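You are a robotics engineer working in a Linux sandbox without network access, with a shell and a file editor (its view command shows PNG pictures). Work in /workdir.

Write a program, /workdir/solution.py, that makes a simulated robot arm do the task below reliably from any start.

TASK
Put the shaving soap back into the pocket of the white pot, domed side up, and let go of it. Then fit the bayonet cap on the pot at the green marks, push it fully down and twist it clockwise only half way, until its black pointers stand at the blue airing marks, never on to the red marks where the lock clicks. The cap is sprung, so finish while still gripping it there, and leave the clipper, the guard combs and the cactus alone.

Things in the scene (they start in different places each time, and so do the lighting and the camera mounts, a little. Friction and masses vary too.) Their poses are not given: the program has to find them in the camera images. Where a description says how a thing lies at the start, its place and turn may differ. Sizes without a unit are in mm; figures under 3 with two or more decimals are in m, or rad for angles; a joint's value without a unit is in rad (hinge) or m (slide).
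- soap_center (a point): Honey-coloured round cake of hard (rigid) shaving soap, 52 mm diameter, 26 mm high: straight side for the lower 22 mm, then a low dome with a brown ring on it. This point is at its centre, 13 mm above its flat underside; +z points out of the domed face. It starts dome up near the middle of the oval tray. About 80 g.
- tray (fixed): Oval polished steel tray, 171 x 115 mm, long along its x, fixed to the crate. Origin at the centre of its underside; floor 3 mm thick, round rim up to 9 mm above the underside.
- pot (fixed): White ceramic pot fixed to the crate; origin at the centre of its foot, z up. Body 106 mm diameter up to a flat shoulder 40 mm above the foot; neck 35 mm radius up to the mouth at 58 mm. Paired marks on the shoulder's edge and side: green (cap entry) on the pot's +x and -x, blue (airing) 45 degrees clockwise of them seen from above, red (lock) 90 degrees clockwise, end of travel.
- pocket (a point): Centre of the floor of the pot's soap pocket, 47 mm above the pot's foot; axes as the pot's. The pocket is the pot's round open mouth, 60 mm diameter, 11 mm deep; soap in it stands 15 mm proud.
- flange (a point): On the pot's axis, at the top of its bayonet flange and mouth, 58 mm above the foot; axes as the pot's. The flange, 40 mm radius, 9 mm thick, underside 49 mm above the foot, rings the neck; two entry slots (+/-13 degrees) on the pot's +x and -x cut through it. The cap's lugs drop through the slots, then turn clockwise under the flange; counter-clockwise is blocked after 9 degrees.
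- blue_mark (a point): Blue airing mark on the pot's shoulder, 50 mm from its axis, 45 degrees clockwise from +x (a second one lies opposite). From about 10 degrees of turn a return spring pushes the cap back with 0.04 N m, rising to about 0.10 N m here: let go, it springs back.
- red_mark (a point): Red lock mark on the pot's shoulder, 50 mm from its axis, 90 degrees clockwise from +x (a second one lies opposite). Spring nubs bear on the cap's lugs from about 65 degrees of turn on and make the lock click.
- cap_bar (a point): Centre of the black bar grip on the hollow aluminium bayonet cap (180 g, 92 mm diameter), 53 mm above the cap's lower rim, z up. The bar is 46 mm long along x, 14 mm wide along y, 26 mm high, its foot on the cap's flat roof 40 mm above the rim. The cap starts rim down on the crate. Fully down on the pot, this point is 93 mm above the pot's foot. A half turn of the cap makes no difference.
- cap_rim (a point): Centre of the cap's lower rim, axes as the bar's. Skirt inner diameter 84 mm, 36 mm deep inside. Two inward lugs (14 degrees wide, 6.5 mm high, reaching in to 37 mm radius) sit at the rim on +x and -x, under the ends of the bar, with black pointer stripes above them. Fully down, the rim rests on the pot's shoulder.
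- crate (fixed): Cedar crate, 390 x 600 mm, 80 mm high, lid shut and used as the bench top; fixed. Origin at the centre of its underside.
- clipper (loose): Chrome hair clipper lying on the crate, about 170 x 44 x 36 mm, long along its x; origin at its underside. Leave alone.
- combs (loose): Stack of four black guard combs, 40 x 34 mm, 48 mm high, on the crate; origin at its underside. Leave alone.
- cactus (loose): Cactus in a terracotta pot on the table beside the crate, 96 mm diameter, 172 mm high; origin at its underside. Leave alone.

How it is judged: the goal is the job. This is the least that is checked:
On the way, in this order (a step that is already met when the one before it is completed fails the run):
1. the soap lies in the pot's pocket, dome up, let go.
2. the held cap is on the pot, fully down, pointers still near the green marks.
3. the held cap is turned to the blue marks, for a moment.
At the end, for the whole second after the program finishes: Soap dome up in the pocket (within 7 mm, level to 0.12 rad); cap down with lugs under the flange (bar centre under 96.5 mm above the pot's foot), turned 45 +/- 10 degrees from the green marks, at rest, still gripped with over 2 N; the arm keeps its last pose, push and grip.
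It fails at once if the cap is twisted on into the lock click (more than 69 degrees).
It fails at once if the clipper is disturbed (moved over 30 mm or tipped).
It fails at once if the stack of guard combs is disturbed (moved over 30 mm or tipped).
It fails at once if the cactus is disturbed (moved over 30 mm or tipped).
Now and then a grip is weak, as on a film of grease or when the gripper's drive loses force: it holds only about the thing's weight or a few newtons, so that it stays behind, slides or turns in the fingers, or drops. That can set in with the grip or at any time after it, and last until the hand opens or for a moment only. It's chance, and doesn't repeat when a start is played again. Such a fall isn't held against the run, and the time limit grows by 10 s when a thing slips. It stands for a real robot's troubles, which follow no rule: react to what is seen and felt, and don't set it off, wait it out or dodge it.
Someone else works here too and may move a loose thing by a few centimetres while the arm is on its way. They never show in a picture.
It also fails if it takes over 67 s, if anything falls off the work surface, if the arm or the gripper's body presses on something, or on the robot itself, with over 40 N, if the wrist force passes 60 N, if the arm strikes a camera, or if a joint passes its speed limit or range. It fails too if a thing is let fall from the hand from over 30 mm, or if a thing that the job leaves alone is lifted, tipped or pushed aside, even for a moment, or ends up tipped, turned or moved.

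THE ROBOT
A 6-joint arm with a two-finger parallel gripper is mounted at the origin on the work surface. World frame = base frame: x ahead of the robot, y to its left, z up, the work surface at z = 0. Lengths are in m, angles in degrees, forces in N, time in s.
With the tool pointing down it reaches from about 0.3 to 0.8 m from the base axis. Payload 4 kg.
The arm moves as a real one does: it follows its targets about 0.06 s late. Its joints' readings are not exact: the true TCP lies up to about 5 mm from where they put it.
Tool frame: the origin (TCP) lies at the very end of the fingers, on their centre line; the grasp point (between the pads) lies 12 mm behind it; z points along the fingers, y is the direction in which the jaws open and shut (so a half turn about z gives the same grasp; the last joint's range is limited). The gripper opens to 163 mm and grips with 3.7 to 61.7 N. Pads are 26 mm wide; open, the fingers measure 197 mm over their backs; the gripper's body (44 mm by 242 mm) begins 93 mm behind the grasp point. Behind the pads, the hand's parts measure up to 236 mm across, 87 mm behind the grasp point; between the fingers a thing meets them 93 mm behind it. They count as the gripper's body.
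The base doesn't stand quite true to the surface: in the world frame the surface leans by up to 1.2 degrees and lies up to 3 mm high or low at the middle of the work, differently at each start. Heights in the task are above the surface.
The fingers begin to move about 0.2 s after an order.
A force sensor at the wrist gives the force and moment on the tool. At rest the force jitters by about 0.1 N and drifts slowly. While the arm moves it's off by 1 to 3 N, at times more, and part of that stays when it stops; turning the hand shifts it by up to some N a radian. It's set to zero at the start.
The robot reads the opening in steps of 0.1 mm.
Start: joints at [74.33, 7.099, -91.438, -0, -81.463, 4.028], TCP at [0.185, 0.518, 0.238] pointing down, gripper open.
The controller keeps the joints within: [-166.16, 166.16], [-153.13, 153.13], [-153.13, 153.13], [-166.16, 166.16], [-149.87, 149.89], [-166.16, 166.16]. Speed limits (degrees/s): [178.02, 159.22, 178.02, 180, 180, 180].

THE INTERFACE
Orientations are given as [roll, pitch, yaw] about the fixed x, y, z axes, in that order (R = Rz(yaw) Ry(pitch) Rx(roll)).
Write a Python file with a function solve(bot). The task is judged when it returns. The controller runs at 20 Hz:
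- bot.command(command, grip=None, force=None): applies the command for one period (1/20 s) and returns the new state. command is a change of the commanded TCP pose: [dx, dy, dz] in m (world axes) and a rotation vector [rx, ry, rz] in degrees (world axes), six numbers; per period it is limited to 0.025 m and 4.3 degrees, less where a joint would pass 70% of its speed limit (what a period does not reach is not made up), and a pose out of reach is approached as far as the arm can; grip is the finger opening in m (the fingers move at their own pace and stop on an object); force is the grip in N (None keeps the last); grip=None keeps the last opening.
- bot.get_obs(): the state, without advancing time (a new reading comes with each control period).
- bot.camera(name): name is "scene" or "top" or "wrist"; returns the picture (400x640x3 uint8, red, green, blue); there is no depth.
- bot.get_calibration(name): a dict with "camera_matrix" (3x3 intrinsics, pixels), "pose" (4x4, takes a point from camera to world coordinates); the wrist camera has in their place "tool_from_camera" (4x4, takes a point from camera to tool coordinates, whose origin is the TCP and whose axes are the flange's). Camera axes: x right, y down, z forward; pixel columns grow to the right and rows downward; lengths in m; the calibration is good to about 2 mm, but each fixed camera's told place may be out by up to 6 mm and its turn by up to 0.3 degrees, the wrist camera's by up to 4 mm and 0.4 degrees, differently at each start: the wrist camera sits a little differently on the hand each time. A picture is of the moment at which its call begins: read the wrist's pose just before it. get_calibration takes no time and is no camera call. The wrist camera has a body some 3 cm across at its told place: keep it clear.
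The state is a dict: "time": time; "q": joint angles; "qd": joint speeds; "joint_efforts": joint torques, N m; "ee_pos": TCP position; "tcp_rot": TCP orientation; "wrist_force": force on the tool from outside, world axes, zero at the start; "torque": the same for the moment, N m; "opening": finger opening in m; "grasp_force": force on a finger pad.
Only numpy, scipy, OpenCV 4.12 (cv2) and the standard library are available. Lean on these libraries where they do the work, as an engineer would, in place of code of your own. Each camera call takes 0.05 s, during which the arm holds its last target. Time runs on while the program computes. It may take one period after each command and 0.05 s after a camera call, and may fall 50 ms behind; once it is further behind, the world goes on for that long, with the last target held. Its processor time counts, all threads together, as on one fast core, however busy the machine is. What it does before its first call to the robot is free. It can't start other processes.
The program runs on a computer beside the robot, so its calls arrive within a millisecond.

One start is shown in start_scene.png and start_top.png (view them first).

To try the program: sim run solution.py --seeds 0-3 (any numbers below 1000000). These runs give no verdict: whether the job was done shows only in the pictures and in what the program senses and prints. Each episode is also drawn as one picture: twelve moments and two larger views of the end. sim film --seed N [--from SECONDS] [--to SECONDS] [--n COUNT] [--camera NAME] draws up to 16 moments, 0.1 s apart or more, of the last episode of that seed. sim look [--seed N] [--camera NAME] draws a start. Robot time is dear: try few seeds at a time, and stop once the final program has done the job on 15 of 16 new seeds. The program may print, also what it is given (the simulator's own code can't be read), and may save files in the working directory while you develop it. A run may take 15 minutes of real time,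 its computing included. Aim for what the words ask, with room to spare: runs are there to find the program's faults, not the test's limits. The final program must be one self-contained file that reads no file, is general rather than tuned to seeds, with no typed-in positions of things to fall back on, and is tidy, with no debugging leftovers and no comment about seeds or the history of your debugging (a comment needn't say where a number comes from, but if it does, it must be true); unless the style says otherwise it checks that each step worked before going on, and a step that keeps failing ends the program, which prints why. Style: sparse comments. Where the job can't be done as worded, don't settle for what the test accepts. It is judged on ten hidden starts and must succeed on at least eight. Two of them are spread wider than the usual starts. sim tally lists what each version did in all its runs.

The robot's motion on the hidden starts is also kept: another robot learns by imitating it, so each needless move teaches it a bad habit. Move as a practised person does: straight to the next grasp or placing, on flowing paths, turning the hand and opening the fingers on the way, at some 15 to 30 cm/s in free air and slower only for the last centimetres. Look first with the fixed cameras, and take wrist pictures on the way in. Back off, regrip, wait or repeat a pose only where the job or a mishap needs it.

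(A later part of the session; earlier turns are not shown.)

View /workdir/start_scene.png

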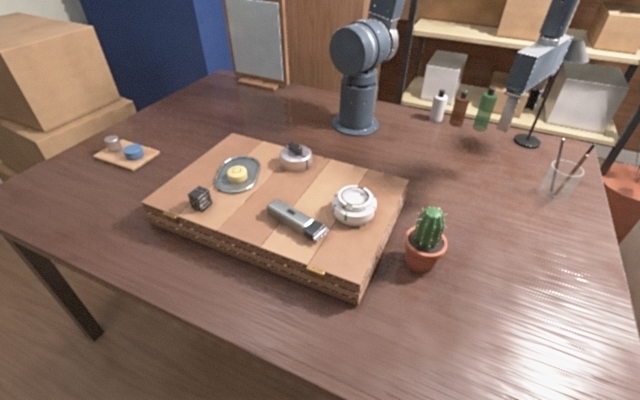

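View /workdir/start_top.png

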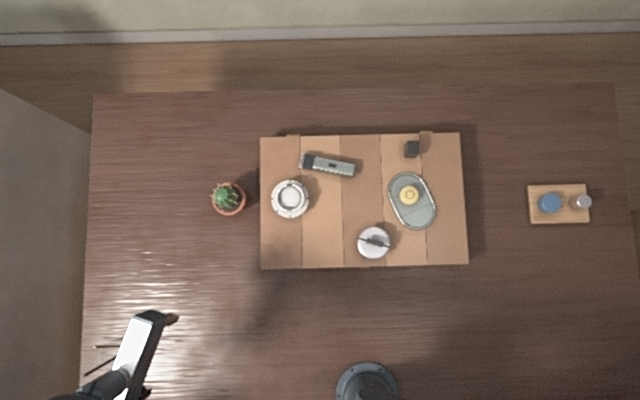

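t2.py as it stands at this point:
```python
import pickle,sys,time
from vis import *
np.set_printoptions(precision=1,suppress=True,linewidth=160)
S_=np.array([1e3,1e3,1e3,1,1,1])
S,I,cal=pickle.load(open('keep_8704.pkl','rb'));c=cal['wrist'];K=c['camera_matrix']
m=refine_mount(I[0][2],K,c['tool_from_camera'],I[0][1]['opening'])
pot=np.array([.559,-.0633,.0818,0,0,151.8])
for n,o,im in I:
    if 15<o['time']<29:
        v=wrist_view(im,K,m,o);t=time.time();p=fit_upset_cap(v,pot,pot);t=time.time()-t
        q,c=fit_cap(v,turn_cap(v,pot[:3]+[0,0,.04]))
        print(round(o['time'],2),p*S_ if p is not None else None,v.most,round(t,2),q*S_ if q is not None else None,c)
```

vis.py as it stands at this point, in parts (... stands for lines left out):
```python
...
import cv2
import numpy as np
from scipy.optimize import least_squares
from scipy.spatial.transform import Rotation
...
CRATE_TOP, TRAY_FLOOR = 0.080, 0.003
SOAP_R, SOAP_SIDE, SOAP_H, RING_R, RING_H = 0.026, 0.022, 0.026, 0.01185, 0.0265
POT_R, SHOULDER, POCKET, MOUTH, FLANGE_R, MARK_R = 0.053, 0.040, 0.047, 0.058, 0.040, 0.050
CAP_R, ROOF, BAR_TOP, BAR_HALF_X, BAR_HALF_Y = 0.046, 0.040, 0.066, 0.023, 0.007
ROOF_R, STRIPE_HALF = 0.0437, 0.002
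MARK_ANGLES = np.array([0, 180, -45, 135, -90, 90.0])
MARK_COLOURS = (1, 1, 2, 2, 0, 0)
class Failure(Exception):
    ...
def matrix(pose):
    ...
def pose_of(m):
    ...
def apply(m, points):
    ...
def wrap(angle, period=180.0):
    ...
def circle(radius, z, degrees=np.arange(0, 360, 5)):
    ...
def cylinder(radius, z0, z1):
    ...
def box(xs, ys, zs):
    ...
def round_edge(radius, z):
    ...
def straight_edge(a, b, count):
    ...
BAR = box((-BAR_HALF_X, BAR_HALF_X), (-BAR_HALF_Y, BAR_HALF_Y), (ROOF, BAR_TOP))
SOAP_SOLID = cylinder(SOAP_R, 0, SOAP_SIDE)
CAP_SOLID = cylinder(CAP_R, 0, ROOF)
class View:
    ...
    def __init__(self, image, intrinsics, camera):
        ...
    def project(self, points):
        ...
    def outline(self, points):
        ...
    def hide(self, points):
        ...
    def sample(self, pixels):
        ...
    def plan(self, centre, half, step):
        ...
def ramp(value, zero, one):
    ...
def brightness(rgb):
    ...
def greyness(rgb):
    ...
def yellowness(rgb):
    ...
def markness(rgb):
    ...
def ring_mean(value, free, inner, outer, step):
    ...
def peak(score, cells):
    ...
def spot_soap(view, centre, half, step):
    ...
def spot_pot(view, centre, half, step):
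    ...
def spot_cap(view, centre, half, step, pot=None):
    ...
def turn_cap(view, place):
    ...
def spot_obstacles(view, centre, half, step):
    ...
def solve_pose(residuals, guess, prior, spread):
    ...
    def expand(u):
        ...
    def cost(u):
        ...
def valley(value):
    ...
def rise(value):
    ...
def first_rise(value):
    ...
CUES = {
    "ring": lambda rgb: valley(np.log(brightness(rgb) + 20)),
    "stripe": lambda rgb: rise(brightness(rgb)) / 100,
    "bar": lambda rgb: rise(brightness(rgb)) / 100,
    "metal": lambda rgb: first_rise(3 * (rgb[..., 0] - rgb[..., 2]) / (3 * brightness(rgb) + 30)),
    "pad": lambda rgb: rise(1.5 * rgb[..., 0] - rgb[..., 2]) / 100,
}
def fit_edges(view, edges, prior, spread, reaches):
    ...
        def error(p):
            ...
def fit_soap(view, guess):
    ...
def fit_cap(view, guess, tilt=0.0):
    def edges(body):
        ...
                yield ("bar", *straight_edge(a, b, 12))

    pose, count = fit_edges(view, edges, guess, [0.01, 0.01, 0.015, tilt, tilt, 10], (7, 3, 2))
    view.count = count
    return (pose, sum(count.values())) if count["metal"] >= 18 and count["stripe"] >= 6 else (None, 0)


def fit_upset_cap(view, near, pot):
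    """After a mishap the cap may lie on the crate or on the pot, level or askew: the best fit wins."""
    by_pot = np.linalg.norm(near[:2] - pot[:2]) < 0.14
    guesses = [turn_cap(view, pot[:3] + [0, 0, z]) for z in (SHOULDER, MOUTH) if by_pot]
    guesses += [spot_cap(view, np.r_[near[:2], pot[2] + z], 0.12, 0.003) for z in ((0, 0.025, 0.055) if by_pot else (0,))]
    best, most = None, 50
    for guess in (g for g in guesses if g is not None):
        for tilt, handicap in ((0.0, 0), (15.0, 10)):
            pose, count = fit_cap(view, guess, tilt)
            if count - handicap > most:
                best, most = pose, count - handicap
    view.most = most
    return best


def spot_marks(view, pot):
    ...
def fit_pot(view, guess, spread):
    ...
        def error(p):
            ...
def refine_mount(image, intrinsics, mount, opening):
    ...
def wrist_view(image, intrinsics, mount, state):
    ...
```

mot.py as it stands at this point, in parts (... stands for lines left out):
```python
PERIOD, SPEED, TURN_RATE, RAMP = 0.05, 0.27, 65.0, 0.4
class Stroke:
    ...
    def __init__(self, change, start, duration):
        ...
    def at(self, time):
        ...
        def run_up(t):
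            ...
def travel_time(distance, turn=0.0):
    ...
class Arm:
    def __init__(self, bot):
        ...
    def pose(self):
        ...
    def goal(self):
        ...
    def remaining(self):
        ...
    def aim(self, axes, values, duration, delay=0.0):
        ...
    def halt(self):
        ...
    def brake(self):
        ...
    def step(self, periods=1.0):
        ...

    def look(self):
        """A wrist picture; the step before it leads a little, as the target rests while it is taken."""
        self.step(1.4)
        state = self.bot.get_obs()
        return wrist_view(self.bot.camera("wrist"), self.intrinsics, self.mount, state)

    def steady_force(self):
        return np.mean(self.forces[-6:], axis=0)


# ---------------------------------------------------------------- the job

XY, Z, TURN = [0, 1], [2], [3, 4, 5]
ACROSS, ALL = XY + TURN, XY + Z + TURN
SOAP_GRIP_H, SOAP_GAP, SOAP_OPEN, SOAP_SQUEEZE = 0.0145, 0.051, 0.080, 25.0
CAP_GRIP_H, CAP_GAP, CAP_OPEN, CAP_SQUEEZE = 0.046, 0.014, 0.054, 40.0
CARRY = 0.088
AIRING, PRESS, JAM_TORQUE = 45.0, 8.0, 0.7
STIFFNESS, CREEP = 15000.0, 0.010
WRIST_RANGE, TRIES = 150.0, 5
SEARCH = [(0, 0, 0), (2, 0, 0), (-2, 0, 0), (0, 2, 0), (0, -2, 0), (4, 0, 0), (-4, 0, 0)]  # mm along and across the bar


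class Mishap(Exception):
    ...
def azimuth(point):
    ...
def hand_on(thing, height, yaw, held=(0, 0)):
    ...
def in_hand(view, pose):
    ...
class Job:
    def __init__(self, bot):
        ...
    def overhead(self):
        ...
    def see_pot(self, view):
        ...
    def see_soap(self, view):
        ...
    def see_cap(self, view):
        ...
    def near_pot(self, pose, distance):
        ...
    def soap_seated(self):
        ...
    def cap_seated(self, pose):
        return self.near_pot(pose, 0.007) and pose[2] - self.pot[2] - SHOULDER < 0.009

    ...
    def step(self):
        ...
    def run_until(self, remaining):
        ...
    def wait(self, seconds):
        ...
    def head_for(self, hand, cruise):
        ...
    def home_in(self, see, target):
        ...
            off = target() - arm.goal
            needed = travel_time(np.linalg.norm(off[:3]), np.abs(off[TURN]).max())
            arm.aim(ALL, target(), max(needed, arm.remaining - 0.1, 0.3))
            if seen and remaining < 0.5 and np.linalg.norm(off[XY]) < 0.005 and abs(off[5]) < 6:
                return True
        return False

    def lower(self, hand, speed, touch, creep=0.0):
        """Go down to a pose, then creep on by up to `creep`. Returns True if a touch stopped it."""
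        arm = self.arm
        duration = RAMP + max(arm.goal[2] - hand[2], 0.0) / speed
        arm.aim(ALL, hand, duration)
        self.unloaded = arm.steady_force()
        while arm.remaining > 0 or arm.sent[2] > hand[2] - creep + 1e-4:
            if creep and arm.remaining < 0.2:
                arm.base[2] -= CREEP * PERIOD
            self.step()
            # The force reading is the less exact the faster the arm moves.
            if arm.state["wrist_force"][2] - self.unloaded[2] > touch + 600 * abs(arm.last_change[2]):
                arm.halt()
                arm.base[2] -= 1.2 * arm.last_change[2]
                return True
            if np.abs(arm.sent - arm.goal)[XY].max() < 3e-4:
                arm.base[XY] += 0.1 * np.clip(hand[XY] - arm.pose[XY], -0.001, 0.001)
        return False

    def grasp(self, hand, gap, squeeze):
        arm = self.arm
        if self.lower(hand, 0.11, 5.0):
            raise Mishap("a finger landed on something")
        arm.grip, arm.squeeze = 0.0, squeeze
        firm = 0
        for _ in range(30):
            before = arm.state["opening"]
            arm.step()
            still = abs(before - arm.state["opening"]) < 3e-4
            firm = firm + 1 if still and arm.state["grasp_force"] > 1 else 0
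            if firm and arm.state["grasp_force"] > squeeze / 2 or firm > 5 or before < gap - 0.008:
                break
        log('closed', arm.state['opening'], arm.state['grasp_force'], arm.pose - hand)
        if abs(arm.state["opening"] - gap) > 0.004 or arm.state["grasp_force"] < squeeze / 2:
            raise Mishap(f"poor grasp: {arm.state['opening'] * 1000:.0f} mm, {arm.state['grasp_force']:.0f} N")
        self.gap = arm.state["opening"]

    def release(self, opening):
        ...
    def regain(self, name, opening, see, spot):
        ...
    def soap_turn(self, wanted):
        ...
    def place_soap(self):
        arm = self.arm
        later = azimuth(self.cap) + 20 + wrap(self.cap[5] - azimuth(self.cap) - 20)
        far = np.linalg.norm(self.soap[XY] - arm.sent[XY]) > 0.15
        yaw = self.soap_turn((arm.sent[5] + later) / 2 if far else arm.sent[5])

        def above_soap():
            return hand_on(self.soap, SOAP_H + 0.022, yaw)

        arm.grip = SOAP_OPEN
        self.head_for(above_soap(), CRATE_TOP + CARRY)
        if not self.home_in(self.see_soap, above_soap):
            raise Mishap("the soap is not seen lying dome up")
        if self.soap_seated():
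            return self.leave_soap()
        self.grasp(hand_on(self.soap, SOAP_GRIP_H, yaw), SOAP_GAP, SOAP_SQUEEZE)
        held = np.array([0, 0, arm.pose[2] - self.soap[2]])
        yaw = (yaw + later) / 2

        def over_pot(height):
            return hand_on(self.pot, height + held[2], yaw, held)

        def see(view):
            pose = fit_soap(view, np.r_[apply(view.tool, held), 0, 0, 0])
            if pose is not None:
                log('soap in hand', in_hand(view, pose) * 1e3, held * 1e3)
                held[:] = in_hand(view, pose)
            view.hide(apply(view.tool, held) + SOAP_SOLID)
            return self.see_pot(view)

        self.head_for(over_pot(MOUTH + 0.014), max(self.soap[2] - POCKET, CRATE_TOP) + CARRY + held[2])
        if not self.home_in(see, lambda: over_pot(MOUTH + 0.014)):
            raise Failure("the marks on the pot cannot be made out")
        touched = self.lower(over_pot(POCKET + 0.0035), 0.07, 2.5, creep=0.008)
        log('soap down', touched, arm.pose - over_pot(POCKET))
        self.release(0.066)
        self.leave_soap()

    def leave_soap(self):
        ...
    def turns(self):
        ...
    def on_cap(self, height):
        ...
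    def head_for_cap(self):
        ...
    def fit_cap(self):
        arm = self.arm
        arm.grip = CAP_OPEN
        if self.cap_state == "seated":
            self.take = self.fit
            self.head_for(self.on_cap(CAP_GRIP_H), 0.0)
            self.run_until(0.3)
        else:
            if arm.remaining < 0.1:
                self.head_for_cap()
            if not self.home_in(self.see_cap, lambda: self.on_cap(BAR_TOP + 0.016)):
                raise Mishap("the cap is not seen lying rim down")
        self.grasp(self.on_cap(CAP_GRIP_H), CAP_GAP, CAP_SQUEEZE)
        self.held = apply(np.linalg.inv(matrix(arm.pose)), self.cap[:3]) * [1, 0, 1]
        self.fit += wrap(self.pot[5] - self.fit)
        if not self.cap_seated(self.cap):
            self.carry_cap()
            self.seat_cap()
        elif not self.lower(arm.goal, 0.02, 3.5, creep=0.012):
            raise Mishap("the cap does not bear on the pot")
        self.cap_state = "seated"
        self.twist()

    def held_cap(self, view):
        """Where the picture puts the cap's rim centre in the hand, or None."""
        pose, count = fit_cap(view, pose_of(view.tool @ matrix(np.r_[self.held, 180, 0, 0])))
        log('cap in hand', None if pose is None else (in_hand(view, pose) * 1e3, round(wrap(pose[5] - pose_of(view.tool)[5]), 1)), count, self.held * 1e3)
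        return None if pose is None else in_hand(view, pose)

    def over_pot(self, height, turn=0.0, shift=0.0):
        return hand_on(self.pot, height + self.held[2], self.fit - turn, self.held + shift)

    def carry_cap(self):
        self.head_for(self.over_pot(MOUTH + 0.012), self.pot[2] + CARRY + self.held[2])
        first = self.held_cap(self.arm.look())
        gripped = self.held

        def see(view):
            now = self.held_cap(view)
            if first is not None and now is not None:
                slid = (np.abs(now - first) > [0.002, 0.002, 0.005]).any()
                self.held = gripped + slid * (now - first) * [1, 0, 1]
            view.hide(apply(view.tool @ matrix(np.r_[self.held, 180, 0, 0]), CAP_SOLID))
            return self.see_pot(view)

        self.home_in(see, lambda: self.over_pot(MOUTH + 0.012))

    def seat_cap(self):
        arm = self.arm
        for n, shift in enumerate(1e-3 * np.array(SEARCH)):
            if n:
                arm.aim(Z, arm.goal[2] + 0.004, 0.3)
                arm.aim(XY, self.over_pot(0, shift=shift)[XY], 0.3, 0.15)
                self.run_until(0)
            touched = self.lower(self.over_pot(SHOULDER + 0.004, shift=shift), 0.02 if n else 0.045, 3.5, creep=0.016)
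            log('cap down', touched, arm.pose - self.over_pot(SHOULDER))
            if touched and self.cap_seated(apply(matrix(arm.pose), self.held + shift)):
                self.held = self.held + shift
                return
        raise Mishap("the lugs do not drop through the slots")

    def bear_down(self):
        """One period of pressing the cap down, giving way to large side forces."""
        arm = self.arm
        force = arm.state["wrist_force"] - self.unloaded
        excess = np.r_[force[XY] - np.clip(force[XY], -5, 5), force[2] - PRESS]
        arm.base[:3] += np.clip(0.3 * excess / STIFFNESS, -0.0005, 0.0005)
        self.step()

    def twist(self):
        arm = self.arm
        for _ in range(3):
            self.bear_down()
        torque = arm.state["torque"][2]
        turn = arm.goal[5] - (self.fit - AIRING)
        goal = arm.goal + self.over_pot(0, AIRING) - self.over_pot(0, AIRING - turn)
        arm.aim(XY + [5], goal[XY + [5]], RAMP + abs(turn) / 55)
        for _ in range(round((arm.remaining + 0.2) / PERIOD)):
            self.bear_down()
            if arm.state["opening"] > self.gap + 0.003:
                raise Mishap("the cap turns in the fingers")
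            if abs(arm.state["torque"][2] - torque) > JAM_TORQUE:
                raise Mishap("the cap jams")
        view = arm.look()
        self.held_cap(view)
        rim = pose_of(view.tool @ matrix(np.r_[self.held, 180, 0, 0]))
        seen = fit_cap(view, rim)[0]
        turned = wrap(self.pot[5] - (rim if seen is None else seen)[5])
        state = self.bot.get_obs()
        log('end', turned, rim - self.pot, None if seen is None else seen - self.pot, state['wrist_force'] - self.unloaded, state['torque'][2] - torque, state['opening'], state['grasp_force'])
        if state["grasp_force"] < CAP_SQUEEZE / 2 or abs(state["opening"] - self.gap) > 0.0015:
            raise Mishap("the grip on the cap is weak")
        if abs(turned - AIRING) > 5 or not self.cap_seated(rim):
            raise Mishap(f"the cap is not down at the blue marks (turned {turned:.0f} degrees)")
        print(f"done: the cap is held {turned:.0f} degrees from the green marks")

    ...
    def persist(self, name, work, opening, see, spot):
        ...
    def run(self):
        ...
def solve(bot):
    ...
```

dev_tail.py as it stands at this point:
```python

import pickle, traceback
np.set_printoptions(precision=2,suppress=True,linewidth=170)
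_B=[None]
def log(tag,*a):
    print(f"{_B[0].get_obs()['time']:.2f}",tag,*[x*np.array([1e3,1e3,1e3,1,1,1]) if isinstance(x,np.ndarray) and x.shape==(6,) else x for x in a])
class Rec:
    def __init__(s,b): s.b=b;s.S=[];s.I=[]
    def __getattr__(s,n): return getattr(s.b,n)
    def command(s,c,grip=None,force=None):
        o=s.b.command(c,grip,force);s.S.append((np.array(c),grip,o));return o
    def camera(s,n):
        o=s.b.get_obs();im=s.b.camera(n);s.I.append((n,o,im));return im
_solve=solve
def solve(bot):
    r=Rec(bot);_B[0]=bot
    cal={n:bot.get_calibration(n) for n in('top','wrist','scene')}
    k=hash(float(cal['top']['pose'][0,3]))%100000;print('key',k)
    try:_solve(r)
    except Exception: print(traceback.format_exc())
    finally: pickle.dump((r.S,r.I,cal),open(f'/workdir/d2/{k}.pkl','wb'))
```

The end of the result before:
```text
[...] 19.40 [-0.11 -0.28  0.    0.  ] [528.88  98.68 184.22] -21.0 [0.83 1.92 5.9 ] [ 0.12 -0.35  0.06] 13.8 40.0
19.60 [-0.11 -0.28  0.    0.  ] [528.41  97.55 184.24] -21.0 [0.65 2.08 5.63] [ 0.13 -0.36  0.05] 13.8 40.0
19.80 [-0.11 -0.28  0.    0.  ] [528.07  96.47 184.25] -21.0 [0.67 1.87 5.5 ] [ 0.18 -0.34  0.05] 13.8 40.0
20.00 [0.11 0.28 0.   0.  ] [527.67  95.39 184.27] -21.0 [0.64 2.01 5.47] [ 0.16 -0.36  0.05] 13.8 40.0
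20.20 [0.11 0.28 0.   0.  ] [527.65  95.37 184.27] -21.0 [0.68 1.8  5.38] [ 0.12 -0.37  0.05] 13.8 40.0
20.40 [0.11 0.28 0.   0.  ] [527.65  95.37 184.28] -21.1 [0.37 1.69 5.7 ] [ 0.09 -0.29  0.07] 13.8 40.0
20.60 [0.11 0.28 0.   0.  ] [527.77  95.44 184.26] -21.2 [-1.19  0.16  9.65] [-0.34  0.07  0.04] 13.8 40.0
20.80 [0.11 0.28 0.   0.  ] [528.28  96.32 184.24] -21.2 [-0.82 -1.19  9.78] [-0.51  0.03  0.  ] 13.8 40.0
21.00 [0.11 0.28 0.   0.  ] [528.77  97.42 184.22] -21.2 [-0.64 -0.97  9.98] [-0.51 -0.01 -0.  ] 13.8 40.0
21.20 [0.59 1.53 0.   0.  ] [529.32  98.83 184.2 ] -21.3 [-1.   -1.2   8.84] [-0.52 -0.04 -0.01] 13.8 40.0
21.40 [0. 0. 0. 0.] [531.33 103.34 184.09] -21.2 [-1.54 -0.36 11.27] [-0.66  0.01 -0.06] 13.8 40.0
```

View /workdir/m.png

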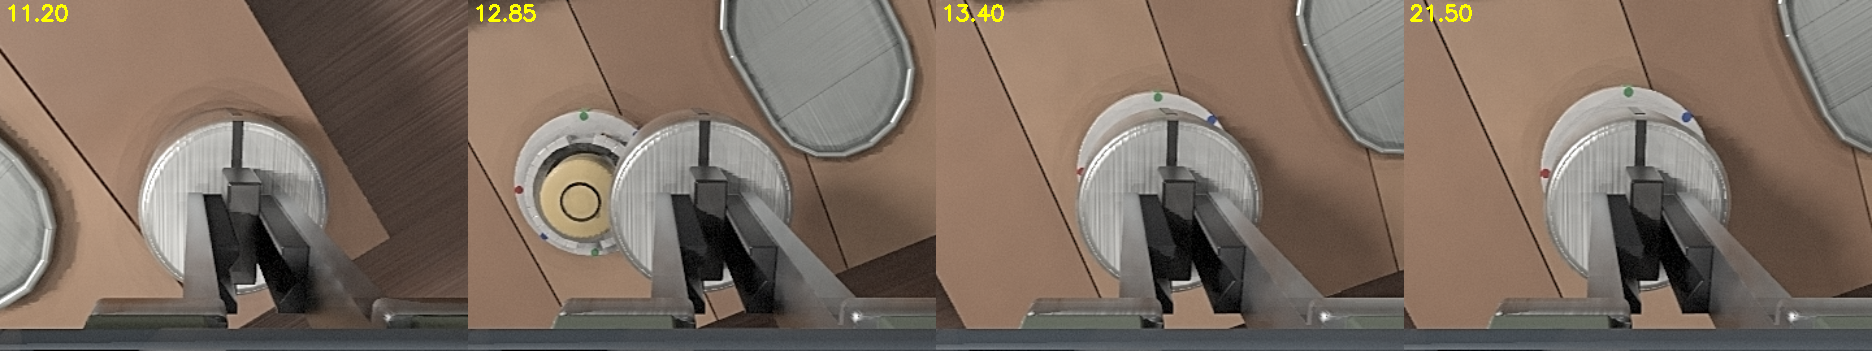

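```bash
cd /workdir; python3 - <<'E'
s=open('vis.py').read()
s=s.replace('''def fit_upset_cap(''','''def pointer_end(view, roof_z):
    """Where the held cap's pointer stripe ends, along the hand's x."""
    xs = np.arange(0.032, 0.060, 0.0002)
    x, y = np.meshgrid(xs, [-0.0008, 0.0, 0.0008])
    level = brightness(view.sample(view.project(apply(view.tool, np.dstack([x, y, 0 * x + roof_z]))))[0]).mean(0)
    dark = np.median(level[:25])
    return xs[np.argmax(level > dark + 0.4 * (np.percentile(level, 80) - dark))]


def fit_upset_cap(''')
open('vis.py','w').write(s)
m=open('mot.py').read()
a=m.index("    def held_cap");b=m.index("    def bear_down")
m=m[:a]+'''    def held_cap(self, view):
        return pose_of(view.tool @ matrix(np.r_[self.held, 180, 0, 0]))

    def over_pot(self, height, turn=0.0, shift=0.0):
        return hand_on(self.pot, height + self.held[2], self.fit - turn, self.held + shift)

    def carry_cap(self):
        def measure(view):
            pose = fit_cap(view, self.held_cap(view))[0]
            depth = self.held[2] if pose is None else in_hand(view, pose)[2]
            return np.array([pointer_end(view, self.held[2] - ROOF), 0, depth])

        def see(view):
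            slide = measure(view) - first
            log('slide', slide * 1e3, self.arm.state['grasp_force'])
            self.held = gripped + slide * (np.abs(slide) > [0.0012, 1, 0.006])
            view.hide(apply(matrix(self.held_cap(view)), CAP_SOLID))
            return self.see_pot(view)

        self.head_for(self.over_pot(MOUTH + 0.012), self.pot[2] + CARRY + self.held[2])
        gripped = self.held
        first = np.r_[measure(self.arm.look())[:2], gripped[2]]
        self.home_in(see, lambda: self.over_pot(MOUTH + 0.012))

    def push_down(self, hand, speed):
        """Lower the cap until it bears on something for good, not just rubs in passing."""
        arm = self.arm
        for _ in range(4):
            if not self.lower(hand, speed, 3.5, creep=0.016):
                return False
            self.wait(0.1)
            if arm.state["wrist_force"][2] - self.unloaded[2] > 3:
                return True
            hand = np.r_[arm.goal[XY], min(hand[2], arm.goal[2]), hand[TURN]]
        return True

    def seat_cap(self):
        arm = self.arm
        for n, shift in enumerate(1e-3 * np.array(SEARCH)):
            if n:
                arm.aim(Z, arm.goal[2] + 0.004, 0.3)
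                arm.aim(XY, self.over_pot(0, shift=shift)[XY], 0.3, 0.15)
                self.run_until(0)
            self.unloaded = arm.steady_force(3 if n else 6)
            touched = self.push_down(self.over_pot(SHOULDER + 0.004, shift=shift), 0.015 if n else 0.04)
            log('cap down', touched, arm.pose - self.over_pot(SHOULDER))
            if touched and self.cap_seated(apply(matrix(arm.pose), self.held + shift)):
                self.held = self.held + shift
                return
        raise Mishap("the lugs do not drop through the slots")

'''+m[b:]
m=m.replace("        self.held_cap(view)\n        rim = pose_of(view.tool @ matrix(np.r_[self.held, 180, 0, 0]))\n","        rim = self.held_cap(view)\n")
m=m.replace("def steady_force(self):\n        return np.mean(self.forces[-6:]","def steady_force(self, periods=6):\n        return np.mean(self.forces[-periods:]")
a=m.index("    def lower(");b=m.index("    def grasp(")
m=m[:a]+'''    def lower(self, hand, speed, touch, creep=0.0):
        """Go down to a pose, then creep on by up to `creep`. Returns True if a touch stopped it."""
        arm = self.arm
        arm.aim(ALL, hand, RAMP + max(arm.goal[2] - hand[2], 0.0) / speed)
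        line = hand[XY]
        while arm.remaining > 0 or arm.sent[2] > hand[2] - creep + 1e-4:
            if creep and arm.remaining < 0.2:
                arm.base[2] -= CREEP * PERIOD
            self.step()
            force = arm.state["wrist_force"] - self.unloaded
            doubt = 600 * abs(arm.last_change[2])  # the force reading suffers from speed
            if force[2] > touch + doubt:
                arm.halt()
                arm.base[2] -= 1.2 * arm.last_change[2]
                return True
            side = np.linalg.norm(force[XY])
            if creep and side > 2.0 + doubt / 2:
                line = line + 0.00015 * force[XY] / side
                arm.base[XY] += 0.00015 * force[XY] / side
            elif np.abs(arm.sent - arm.goal)[XY].max() < 3e-4:
                arm.base[XY] += 0.1 * np.clip(line - arm.pose[XY], -0.001, 0.001)
        return False

'''+m[b:]
m=m.replace('''        if self.lower(hand, 0.11, 5.0):''','''        self.unloaded = arm.steady_force()
        if self.lower(hand, 0.11, 5.0):''')
m=m.replace('''        touched = self.lower(over_pot(POCKET + 0.0035), 0.07, 2.5, creep=0.008)''','''        self.unloaded = arm.steady_force()
        touched = self.lower(over_pot(POCKET + 0.0035), 0.07, 2.5, creep=0.009)''')
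m=m.replace("elif not self.lower(arm.goal, 0.02, 3.5, creep=0.012):","elif not self.push_down(arm.goal, 0.02):")
m=m.replace("self.cap[:3]) * [1, 0, 1]\n","self.cap[:3]) * [1, 0, 1] - [SIGHT_BIAS, 0, 0]\n")
m=m.replace("CARRY = 0.088\n","SIGHT_BIAS = 0.0007  # the cap seems this much nearer to the camera's side than the pot's clearance shows it to be\nCARRY = 0.088\n")
m=m.replace("pose[2] - self.pot[2] - SHOULDER < 0.009","pose[2] - self.pot[2] - SHOULDER < 0.008")
open('mot.py','w').write(m)
E
cat > t2.py <<'E'
import pickle,glob
from vis import *
for f in glob.glob('d2/*.pkl'):
  S,I,cal=pickle.load(open(f,'rb'));c=cal['wrist'];K=c['camera_matrix']
  m=refine_mount(I[0][2],K,c['tool_from_camera'],I[0][1]['opening'])
  print(f,[round(float(pointer_end(wrist_view(im,K,m,o),.0055))*1e3,1) for n,o,im in I if n=='wrist' and .012<o['opening']<.016])
E
python3 t2.py
```

```text
d2/8704.pkl [36.6, 42.4, 44.2, 44.0]
d2/26304.pkl [42.8, 42.8, 42.8, 41.0]
d2/54208.pkl [43.6, 44.6, 44.6, 44.4]
d2/88800.pkl [43.6, 43.6, 43.8, 43.6]
d2/48384.pkl [43.0, 43.6, 43.8, 43.2]
d2/24992.pkl [43.6, 43.4, 43.4, 40.4]
d2/27392.pkl [38.6, 38.4, 44.6, 44.8]
d2/99168.pkl [43.4, 43.6, 45.2, 44.0]
d2/6400.pkl [44.0, 43.8, 44.0, 43.8, 43.8]
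d2/54656.pkl [44.2, 44.2, 44.4, 44.4]
d2/15648.pkl [41.6, 44.4, 44.4, 44.2]
d2/91456.pkl [43.6, 44.2, 44.4, 44.2]
d2/38432.pkl [44.0, 44.2, 44.4, 44.6]
d2/79904.pkl [42.6, 43.0, 48.6, 41.6]
d2/37440.pkl [44.4, 44.6, 44.8, 44.6]
d2/97952.pkl [43.8, 43.4, 43.6, 43.4, 43.8]
```

```bash
cd /workdir; cat > t2.py <<'E'
import pickle,glob
from vis import *
R=[]
for k in (8704,27392,79904,15648,99168,38432):
  S,I,cal=pickle.load(open(f'd2/{k}.pkl','rb'));c=cal['wrist'];K=c['camera_matrix']
  R.append(np.vstack([cv2.resize(im[145:235,320:410,::-1],None,fx=3.5,fy=3.5,interpolation=cv2.INTER_CUBIC) for n,o,im in I if n=='wrist' and .012<o['opening']<.016][:4]))
cv2.imwrite('m.png',np.hstack(R))
E
python3 t2.py
```

View /workdir/m.png

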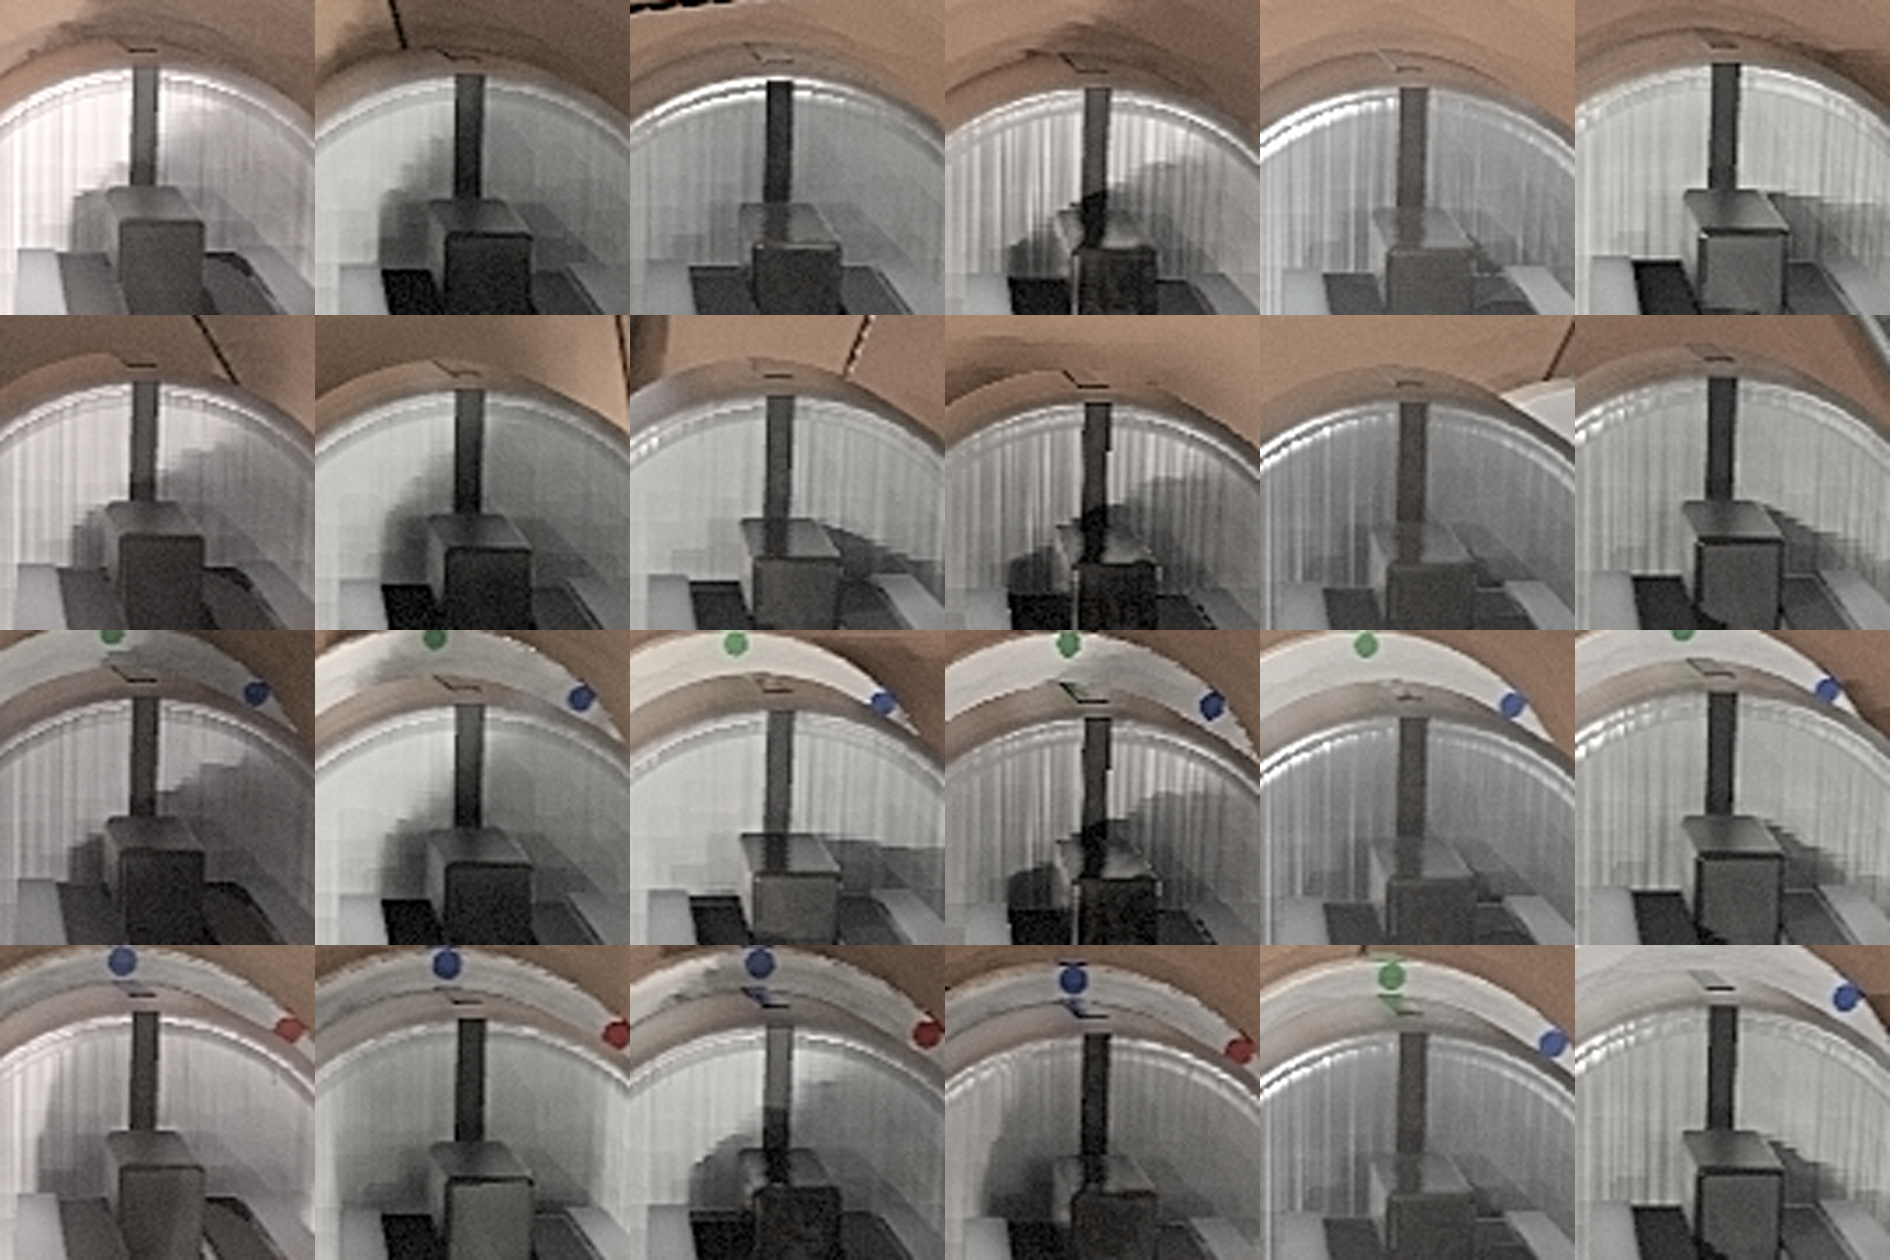

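```bash
cd /workdir; python3 - <<'E'
s=open('vis.py').read()
a=s.index("def pointer_end");b=s.index("def fit_upset_cap")
s=s[:a]+'''def pointer_end(view, roof_z):
    """Where, along the hand's x, the held cap's pointer stops standing out from the roof beside it."""
    xs = np.arange(0.034, 0.058, 0.0002)
    x, y = np.meshgrid(xs, [-0.004, -0.0005, 0.0005, 0.004])
    level = brightness(view.sample(view.project(apply(view.tool, np.dstack([x, y, 0 * x + roof_z]))))[0])
    contrast = np.array([1, -1, -1, 1]) @ level
    share = np.clip(contrast / max(np.median(contrast[:25]), 1.0), 0, 1)
    return xs[np.argmax(np.cumsum(share - 0.45))]


'''+s[b:]
open('vis.py','w').write(s)
E
cat > t2.py <<'E'
import pickle,glob
from vis import *
for f in glob.glob('d2/*.pkl'):
  S,I,cal=pickle.load(open(f,'rb'));c=cal['wrist'];K=c['camera_matrix']
  m=refine_mount(I[0][2],K,c['tool_from_camera'],I[0][1]['opening'])
  print(f,[round(float(pointer_end(wrist_view(im,K,m,o),.0055))*1e3,1) for n,o,im in I if n=='wrist' and .012<o['opening']<.016])
E
python3 t2.py
```

```text
d2/8704.pkl [43.2, 43.2, 43.2, 43.6]
d2/26304.pkl [42.6, 42.4, 42.4, 40.8]
d2/54208.pkl [43.2, 43.8, 43.8, 43.8]
d2/88800.pkl [43.4, 43.4, 43.4, 43.4]
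d2/48384.pkl [42.8, 42.6, 42.8, 42.8]
d2/24992.pkl [43.2, 43.2, 43.2, 40.2]
d2/27392.pkl [44.2, 44.0, 44.0, 44.4]
d2/99168.pkl [43.2, 43.2, 43.2, 43.2]
d2/6400.pkl [43.6, 43.6, 43.6, 43.6, 43.6]
d2/54656.pkl [43.8, 43.8, 43.8, 44.0]
d2/15648.pkl [43.8, 44.0, 44.0, 43.8]
d2/91456.pkl [43.6, 43.6, 43.8, 43.8]
d2/38432.pkl [43.8, 43.8, 43.8, 44.2]
d2/79904.pkl [42.8, 42.6, 42.6, 42.4]
d2/37440.pkl [44.0, 44.4, 44.4, 44.0]
d2/97952.pkl [43.6, 43.6, 43.6, 43.6, 43.4]
```

```bash
cd /workdir; python3 - <<'E'
m=open('mot.py').read()
a=m.index("    def carry_cap");b=m.index("    def push_down")
m=m[:a]+'''    def carry_cap(self):
        gripped = self.held

        def see(view):
            pose = fit_cap(view, self.held_cap(view))[0]
            depth = self.held[2] if pose is None else in_hand(view, pose)[2]
            if abs(depth - gripped[2]) < 0.005:
                depth = gripped[2]
            along = pointer_end(view, depth - ROOF) - ROOF_R
            self.held = np.array([along if abs(along) < 0.009 else self.held[0], 0, depth])
            log('held', self.held * 1e3, gripped * 1e3, self.arm.state['grasp_force'])
            view.hide(apply(matrix(self.held_cap(view)), CAP_SOLID))
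            return self.see_pot(view)

        self.head_for(self.over_pot(MOUTH + 0.012), self.pot[2] + CARRY + self.held[2])
        self.home_in(see, lambda: self.over_pot(MOUTH + 0.012))

'''+m[b:]
m=m.replace(" - [SIGHT_BIAS, 0, 0]","")
m="".join(l for l in m.splitlines(True) if not l.startswith("SIGHT_BIAS"))
open('mot.py','w').write(m)
s=open('dev_tail.py').read()
s=s.replace("    finally: pickle","""    finally:
      W=[(round(o['time'],2),round(o['grasp_force'])) for i,(c,g,o) in enumerate(r.S) if g==0 and i>2 and min(x[2]['grasp_force'] for x in r.S[i-2:i])>22 and o['grasp_force']<r.S[i-1][2]['grasp_force']-3]
      print('WEAK',W)
      pickle""")
open('dev_tail.py','w').write(s)
E
cat vis.py mot.py dev_tail.py > dev.py; sim run dev.py --seeds 8,12,13,16-22 > out.txt; grep -E "^seed.*:|peaks|key|down|end|done|stopped|soap:|cap:|WEAK|Error|held" out.txt | grep -v drawn | cut -c1-200
```

```text
seed 8: ran (16.55 s)
  peaks (forces smoothed over 0.04 s; joint_speed as a share of its limit): {'wrist_N': 11.6, 'joint_speed': 0.3}; upsets: ['cap was moved 16 mm at 6.2 s']
    key 26304
    7.65 soap down True [ 0.17 -0.44 -0.83 -0.   -0.11  0.01]
    11.75 held [-1.3   0.   45.85] [ 0.23  0.   45.85] 39.9708616733551
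    12.25 held [-1.3   0.   45.85] [ 0.23  0.   45.85] 39.972479939460754
    13.60 cap down True [ 0.39 -0.08  1.63 -0.03 -0.14 -0.  ]
    15.25 end 45.4479554977527 [  0.62   0.42  41.68   0.07  -0.12 -44.9 ] [  0.39   1.28  39.47   0.07  -0.12 -45.45] [ 0.51 -1.96 12.14] 0.18927827908329042 0.013764 40.084826946258545
    done: the cap is held 45 degrees from the green marks
    WEAK []
seed 12: ran (17.9 s)
  peaks (forces smoothed over 0.04 s; joint_speed as a share of its limit): {'wrist_N': 11.05, 'joint_speed': 0.45}
    key 38432
    7.40 soap down True [-0.05  0.3  -1.43  0.02 -0.04 -0.01]
    12.90 held [ 0.1   0.   45.02] [ 0.87 -0.   45.02] 39.97718632221222
    13.40 held [ 0.1   0.   45.02] [ 0.87 -0.   45.02] 39.97713625431061
    14.95 cap down True [ 0.27 -0.29 -0.86  0.01 -0.07  0.01]
    16.60 end 44.97885042197487 [   0.3    -0.35   39.11    0.06   -0.04 -224.98] None [1.21 0.11 6.64] 0.2139093670884855 0.013888000000000001 39.996421337127686
    done: the cap is held 45 degrees from the green marks
    WEAK []
seed 13: ran (17.4 s)
  peaks (forces smoothed over 0.04 s; joint_speed as a share of its limit): {'wrist_N': 11.74, 'joint_speed': 0.55}; upsets: ['cap was moved 32 mm at 2.8 s']
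    key 54656
    6.90 soap down True [ 0.23 -0.29 -0.29  0.02 -0.07 -0.02]
    12.40 held [ 0.3   0.   45.05] [ 1.09 -0.   45.05] 39.99437749385834
    12.95 held [ 0.3   0.   45.05] [ 1.09 -0.   45.05] 39.99381065368652
    14.45 cap down True [ 0.27 -0.18 -0.36  0.01 -0.07 -0.01]
    16.10 end 46.07562362770523 [   0.24   -0.36   39.69    0.06   -0.05 -224.97] [   1.5    -0.6    40.32    0.06   -0.05 -226.08] [ 1.62 -2.63 12.94] 0.14452187123260474 0.013888000000000001 40.1125
    done: the cap is held 46 degrees from the green marks
    WEAK []
seed 16: ran (18.4 s)
  peaks (forces smoothed over 0.04 s; joint_speed as a share of its limit): {'wrist_N': 11.32, 'joint_speed': 0.49}; upsets: ['cap was moved 20 mm at 2.8 s']
    key 84032
    7.50 soap down True [-0.11  0.25 -0.75  0.   -0.11  0.07]
    13.40 held [ 0.1   0.   45.68] [ 0.51 -0.   45.68] 39.97600436210632
    13.90 held [ 0.1   0.   45.68] [ 0.51 -0.   45.68] 39.97577726840973
    15.45 cap down True [ 0.35 -0.33 -0.61  0.01 -0.12 -0.04]
    17.10 end 46.19571847894355 [   0.67   -1.01   39.35    0.06   -0.17 -224.94] [   2.19   -1.29   40.76    0.06   -0.17 -226.2 ] [ 1.86 -0.2   8.95] 0.21467576055387463 0.013888000000000001 40.0205
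    done: the cap is held 46 degrees from the green marks
    WEAK []
seed 17: ran (17.25 s)
  peaks (forces smoothed over 0.04 s; joint_speed as a share of its limit): {'wrist_N': 13.92, 'joint_speed': 0.41}
    key 67424
    7.70 soap down True [ 0.11 -0.23 -0.99 -0.01 -0.1  -0.  ]
    12.45 held [-1.1   0.   45.65] [ 0.26  0.   45.65] 39.99583303928375
    12.95 held [-1.1   0.   45.65] [ 0.26  0.   45.65] 39.99922335147858
    14.30 cap down True [ 0.36  0.07  1.67  0.01 -0.14  0.01]
    15.95 end 45.22589218204473 [  -0.1    -0.15   41.74   -0.08   -0.07 -224.88] [   0.42   -0.15   40.7    -0.08   -0.07 -225.23] [-4.05 -2.91 13.34] 0.161979201796422 0.013888000000000001 40.012149
    done: the cap is held 45 degrees from the green marks
    WEAK []
seed 18: ran (16.55 s)
  peaks (forces smoothed over 0.04 s; joint_speed as a share of its limit): {'wrist_N': 14.96, 'joint_speed': 0.35}; upsets: ['cap was moved 35 mm at 5.7 s']
    key 93440
    7.35 soap down True [ 0.11 -0.21 -1.35 -0.01 -0.06 -0.01]
    11.60 held [-0.7   0.   45.33] [ 0.58  0.   45.33] 39.99155402183533
    12.10 held [-0.7   0.   45.33] [ 0.58  0.   45.33] 39.99563455581665
    13.60 cap down True [ 0.25 -0.18 -0.13  0.02 -0.06 -0.01]
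    15.25 end 45.98501612136772 [  -0.1     0.05   40.01   -0.05   -0.01 -224.96] [   0.45    0.51   38.6    -0.05   -0.01 -225.99] [-2.17  1.58 11.96] 0.11903963829445985 0.013888000000000001 40.0262
    done: the cap is held 46 degrees from the green marks
    WEAK []
seed 19: ran (18.75 s)
  peaks (forces smoothed over 0.04 s; joint_speed as a share of its limit): {'wrist_N': 10.43, 'joint_speed': 0.32}
    key 52256
    7.45 soap down True [-0.03  0.06 -0.99 -0.01 -0.1  -0.  ]
    14.15 held [-3.5  0.  50.9] [-0.17  0.   45.67] 39.95063066482544
    14.70 held [-2.7   0.   45.67] [-0.17  0.   45.67] 39.95465397834778
    15.80 cap down True [-0.02 -0.4   4.36 -0.03 -0.11  0.01]
    17.45 end 45.40639309713862 [   0.86   -0.67   44.4     0.01   -0.13 -224.89] [   1.2     0.16   40.5     0.01   -0.13 -225.41] [-4.02  0.81  9.87] 0.11012242922913901 0.013764 39.99088168144226
    done: the cap is held 45 degrees from the green marks
    WEAK []
seed 20: ran (16.6 s)
  peaks (forces smoothed over 0.04 s; joint_speed as a share of its limit): {'wrist_N': 10.39, 'joint_speed': 0.35}; upsets: ['cap was moved 26 mm at 1.8 s']
    key 85248
    7.55 soap down True [ 0.03  0.24 -0.51  0.   -0.11  0.02]
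    11.60 held [-0.3   0.   45.91] [ 0.68 -0.   45.91] 39.936270117759705
    12.15 held [-0.3   0.   45.91] [ 0.68 -0.   45.91] 39.94000196456909
    13.65 cap down True [ 0.25  0.41  0.25 -0.01 -0.14  0.04]
    15.30 end 46.497561999951756 [  0.7    0.06  40.36   0.06  -0.19 -44.84] [  2.98  -0.22  41.68   0.06  -0.19 -46.5 ] [-0.08 -2.09 11.35] 0.2396933782472161 0.013888000000000001 39.96301710605621
    done: the cap is held 46 degrees from the green marks
    WEAK []
seed 21: ran (16.55 s)
  peaks (forces smoothed over 0.04 s; joint_speed as a share of its limit): {'wrist_N': 13.97, 'joint_speed': 0.42}
    key 62240
    7.15 soap down True [ 0.52 -0.28  1.05  0.02 -0.1  -0.02]
    11.50 held [ 0.5   0.   45.22] [ 0.58 -0.   45.22] 39.82473313808441
    12.00 held [ 0.3   0.   45.22] [ 0.58 -0.   45.22] 39.82385694980621
    13.60 cap down True [ 0.08  0.06 -1.66  0.01 -0.05  0.01]
    15.25 end 44.98624032550822 [   0.58   -0.51   38.69    0.1    -0.11 -224.82] [   0.76   -0.95   38.78    0.1    -0.11 -224.99] [ 1.89 -1.72 11.74] 0.23546557127606363 0.013888000000000001 39.9169
    done: the cap is held 45 degrees from the green marks
    WEAK []
seed 22: ran (17.7 s)
  peaks (forces smoothed over 0.04 s; joint_speed as a share of its limit): {'wrist_N': 8.43, 'joint_speed': 0.35}
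    key 27104
    8.10 soap down True [ 0.13  0.05 -0.11  0.02 -0.11  0.  ]
    12.80 held [-0.7   0.   45.59] [-0.27 -0.   45.59] 39.94712054729462
    13.30 held [-0.7   0.   45.59] [-0.27 -0.   45.59] 39.951040148735046
    14.75 cap down True [ 0.14  0.68  0.97  0.01 -0.15  0.07]
    16.40 end 45.32906904064316 [  0.08   1.08  40.68   0.08  -0.08 -44.85] [  0.26   1.42  39.58   0.08  -0.08 -45.33] [-0.59 -3.32  7.34] 0.13823835312505786 0.013888000000000001 40.026952028274536
    done: the cap is held 45 degrees from the green marks
    WEAK []
```

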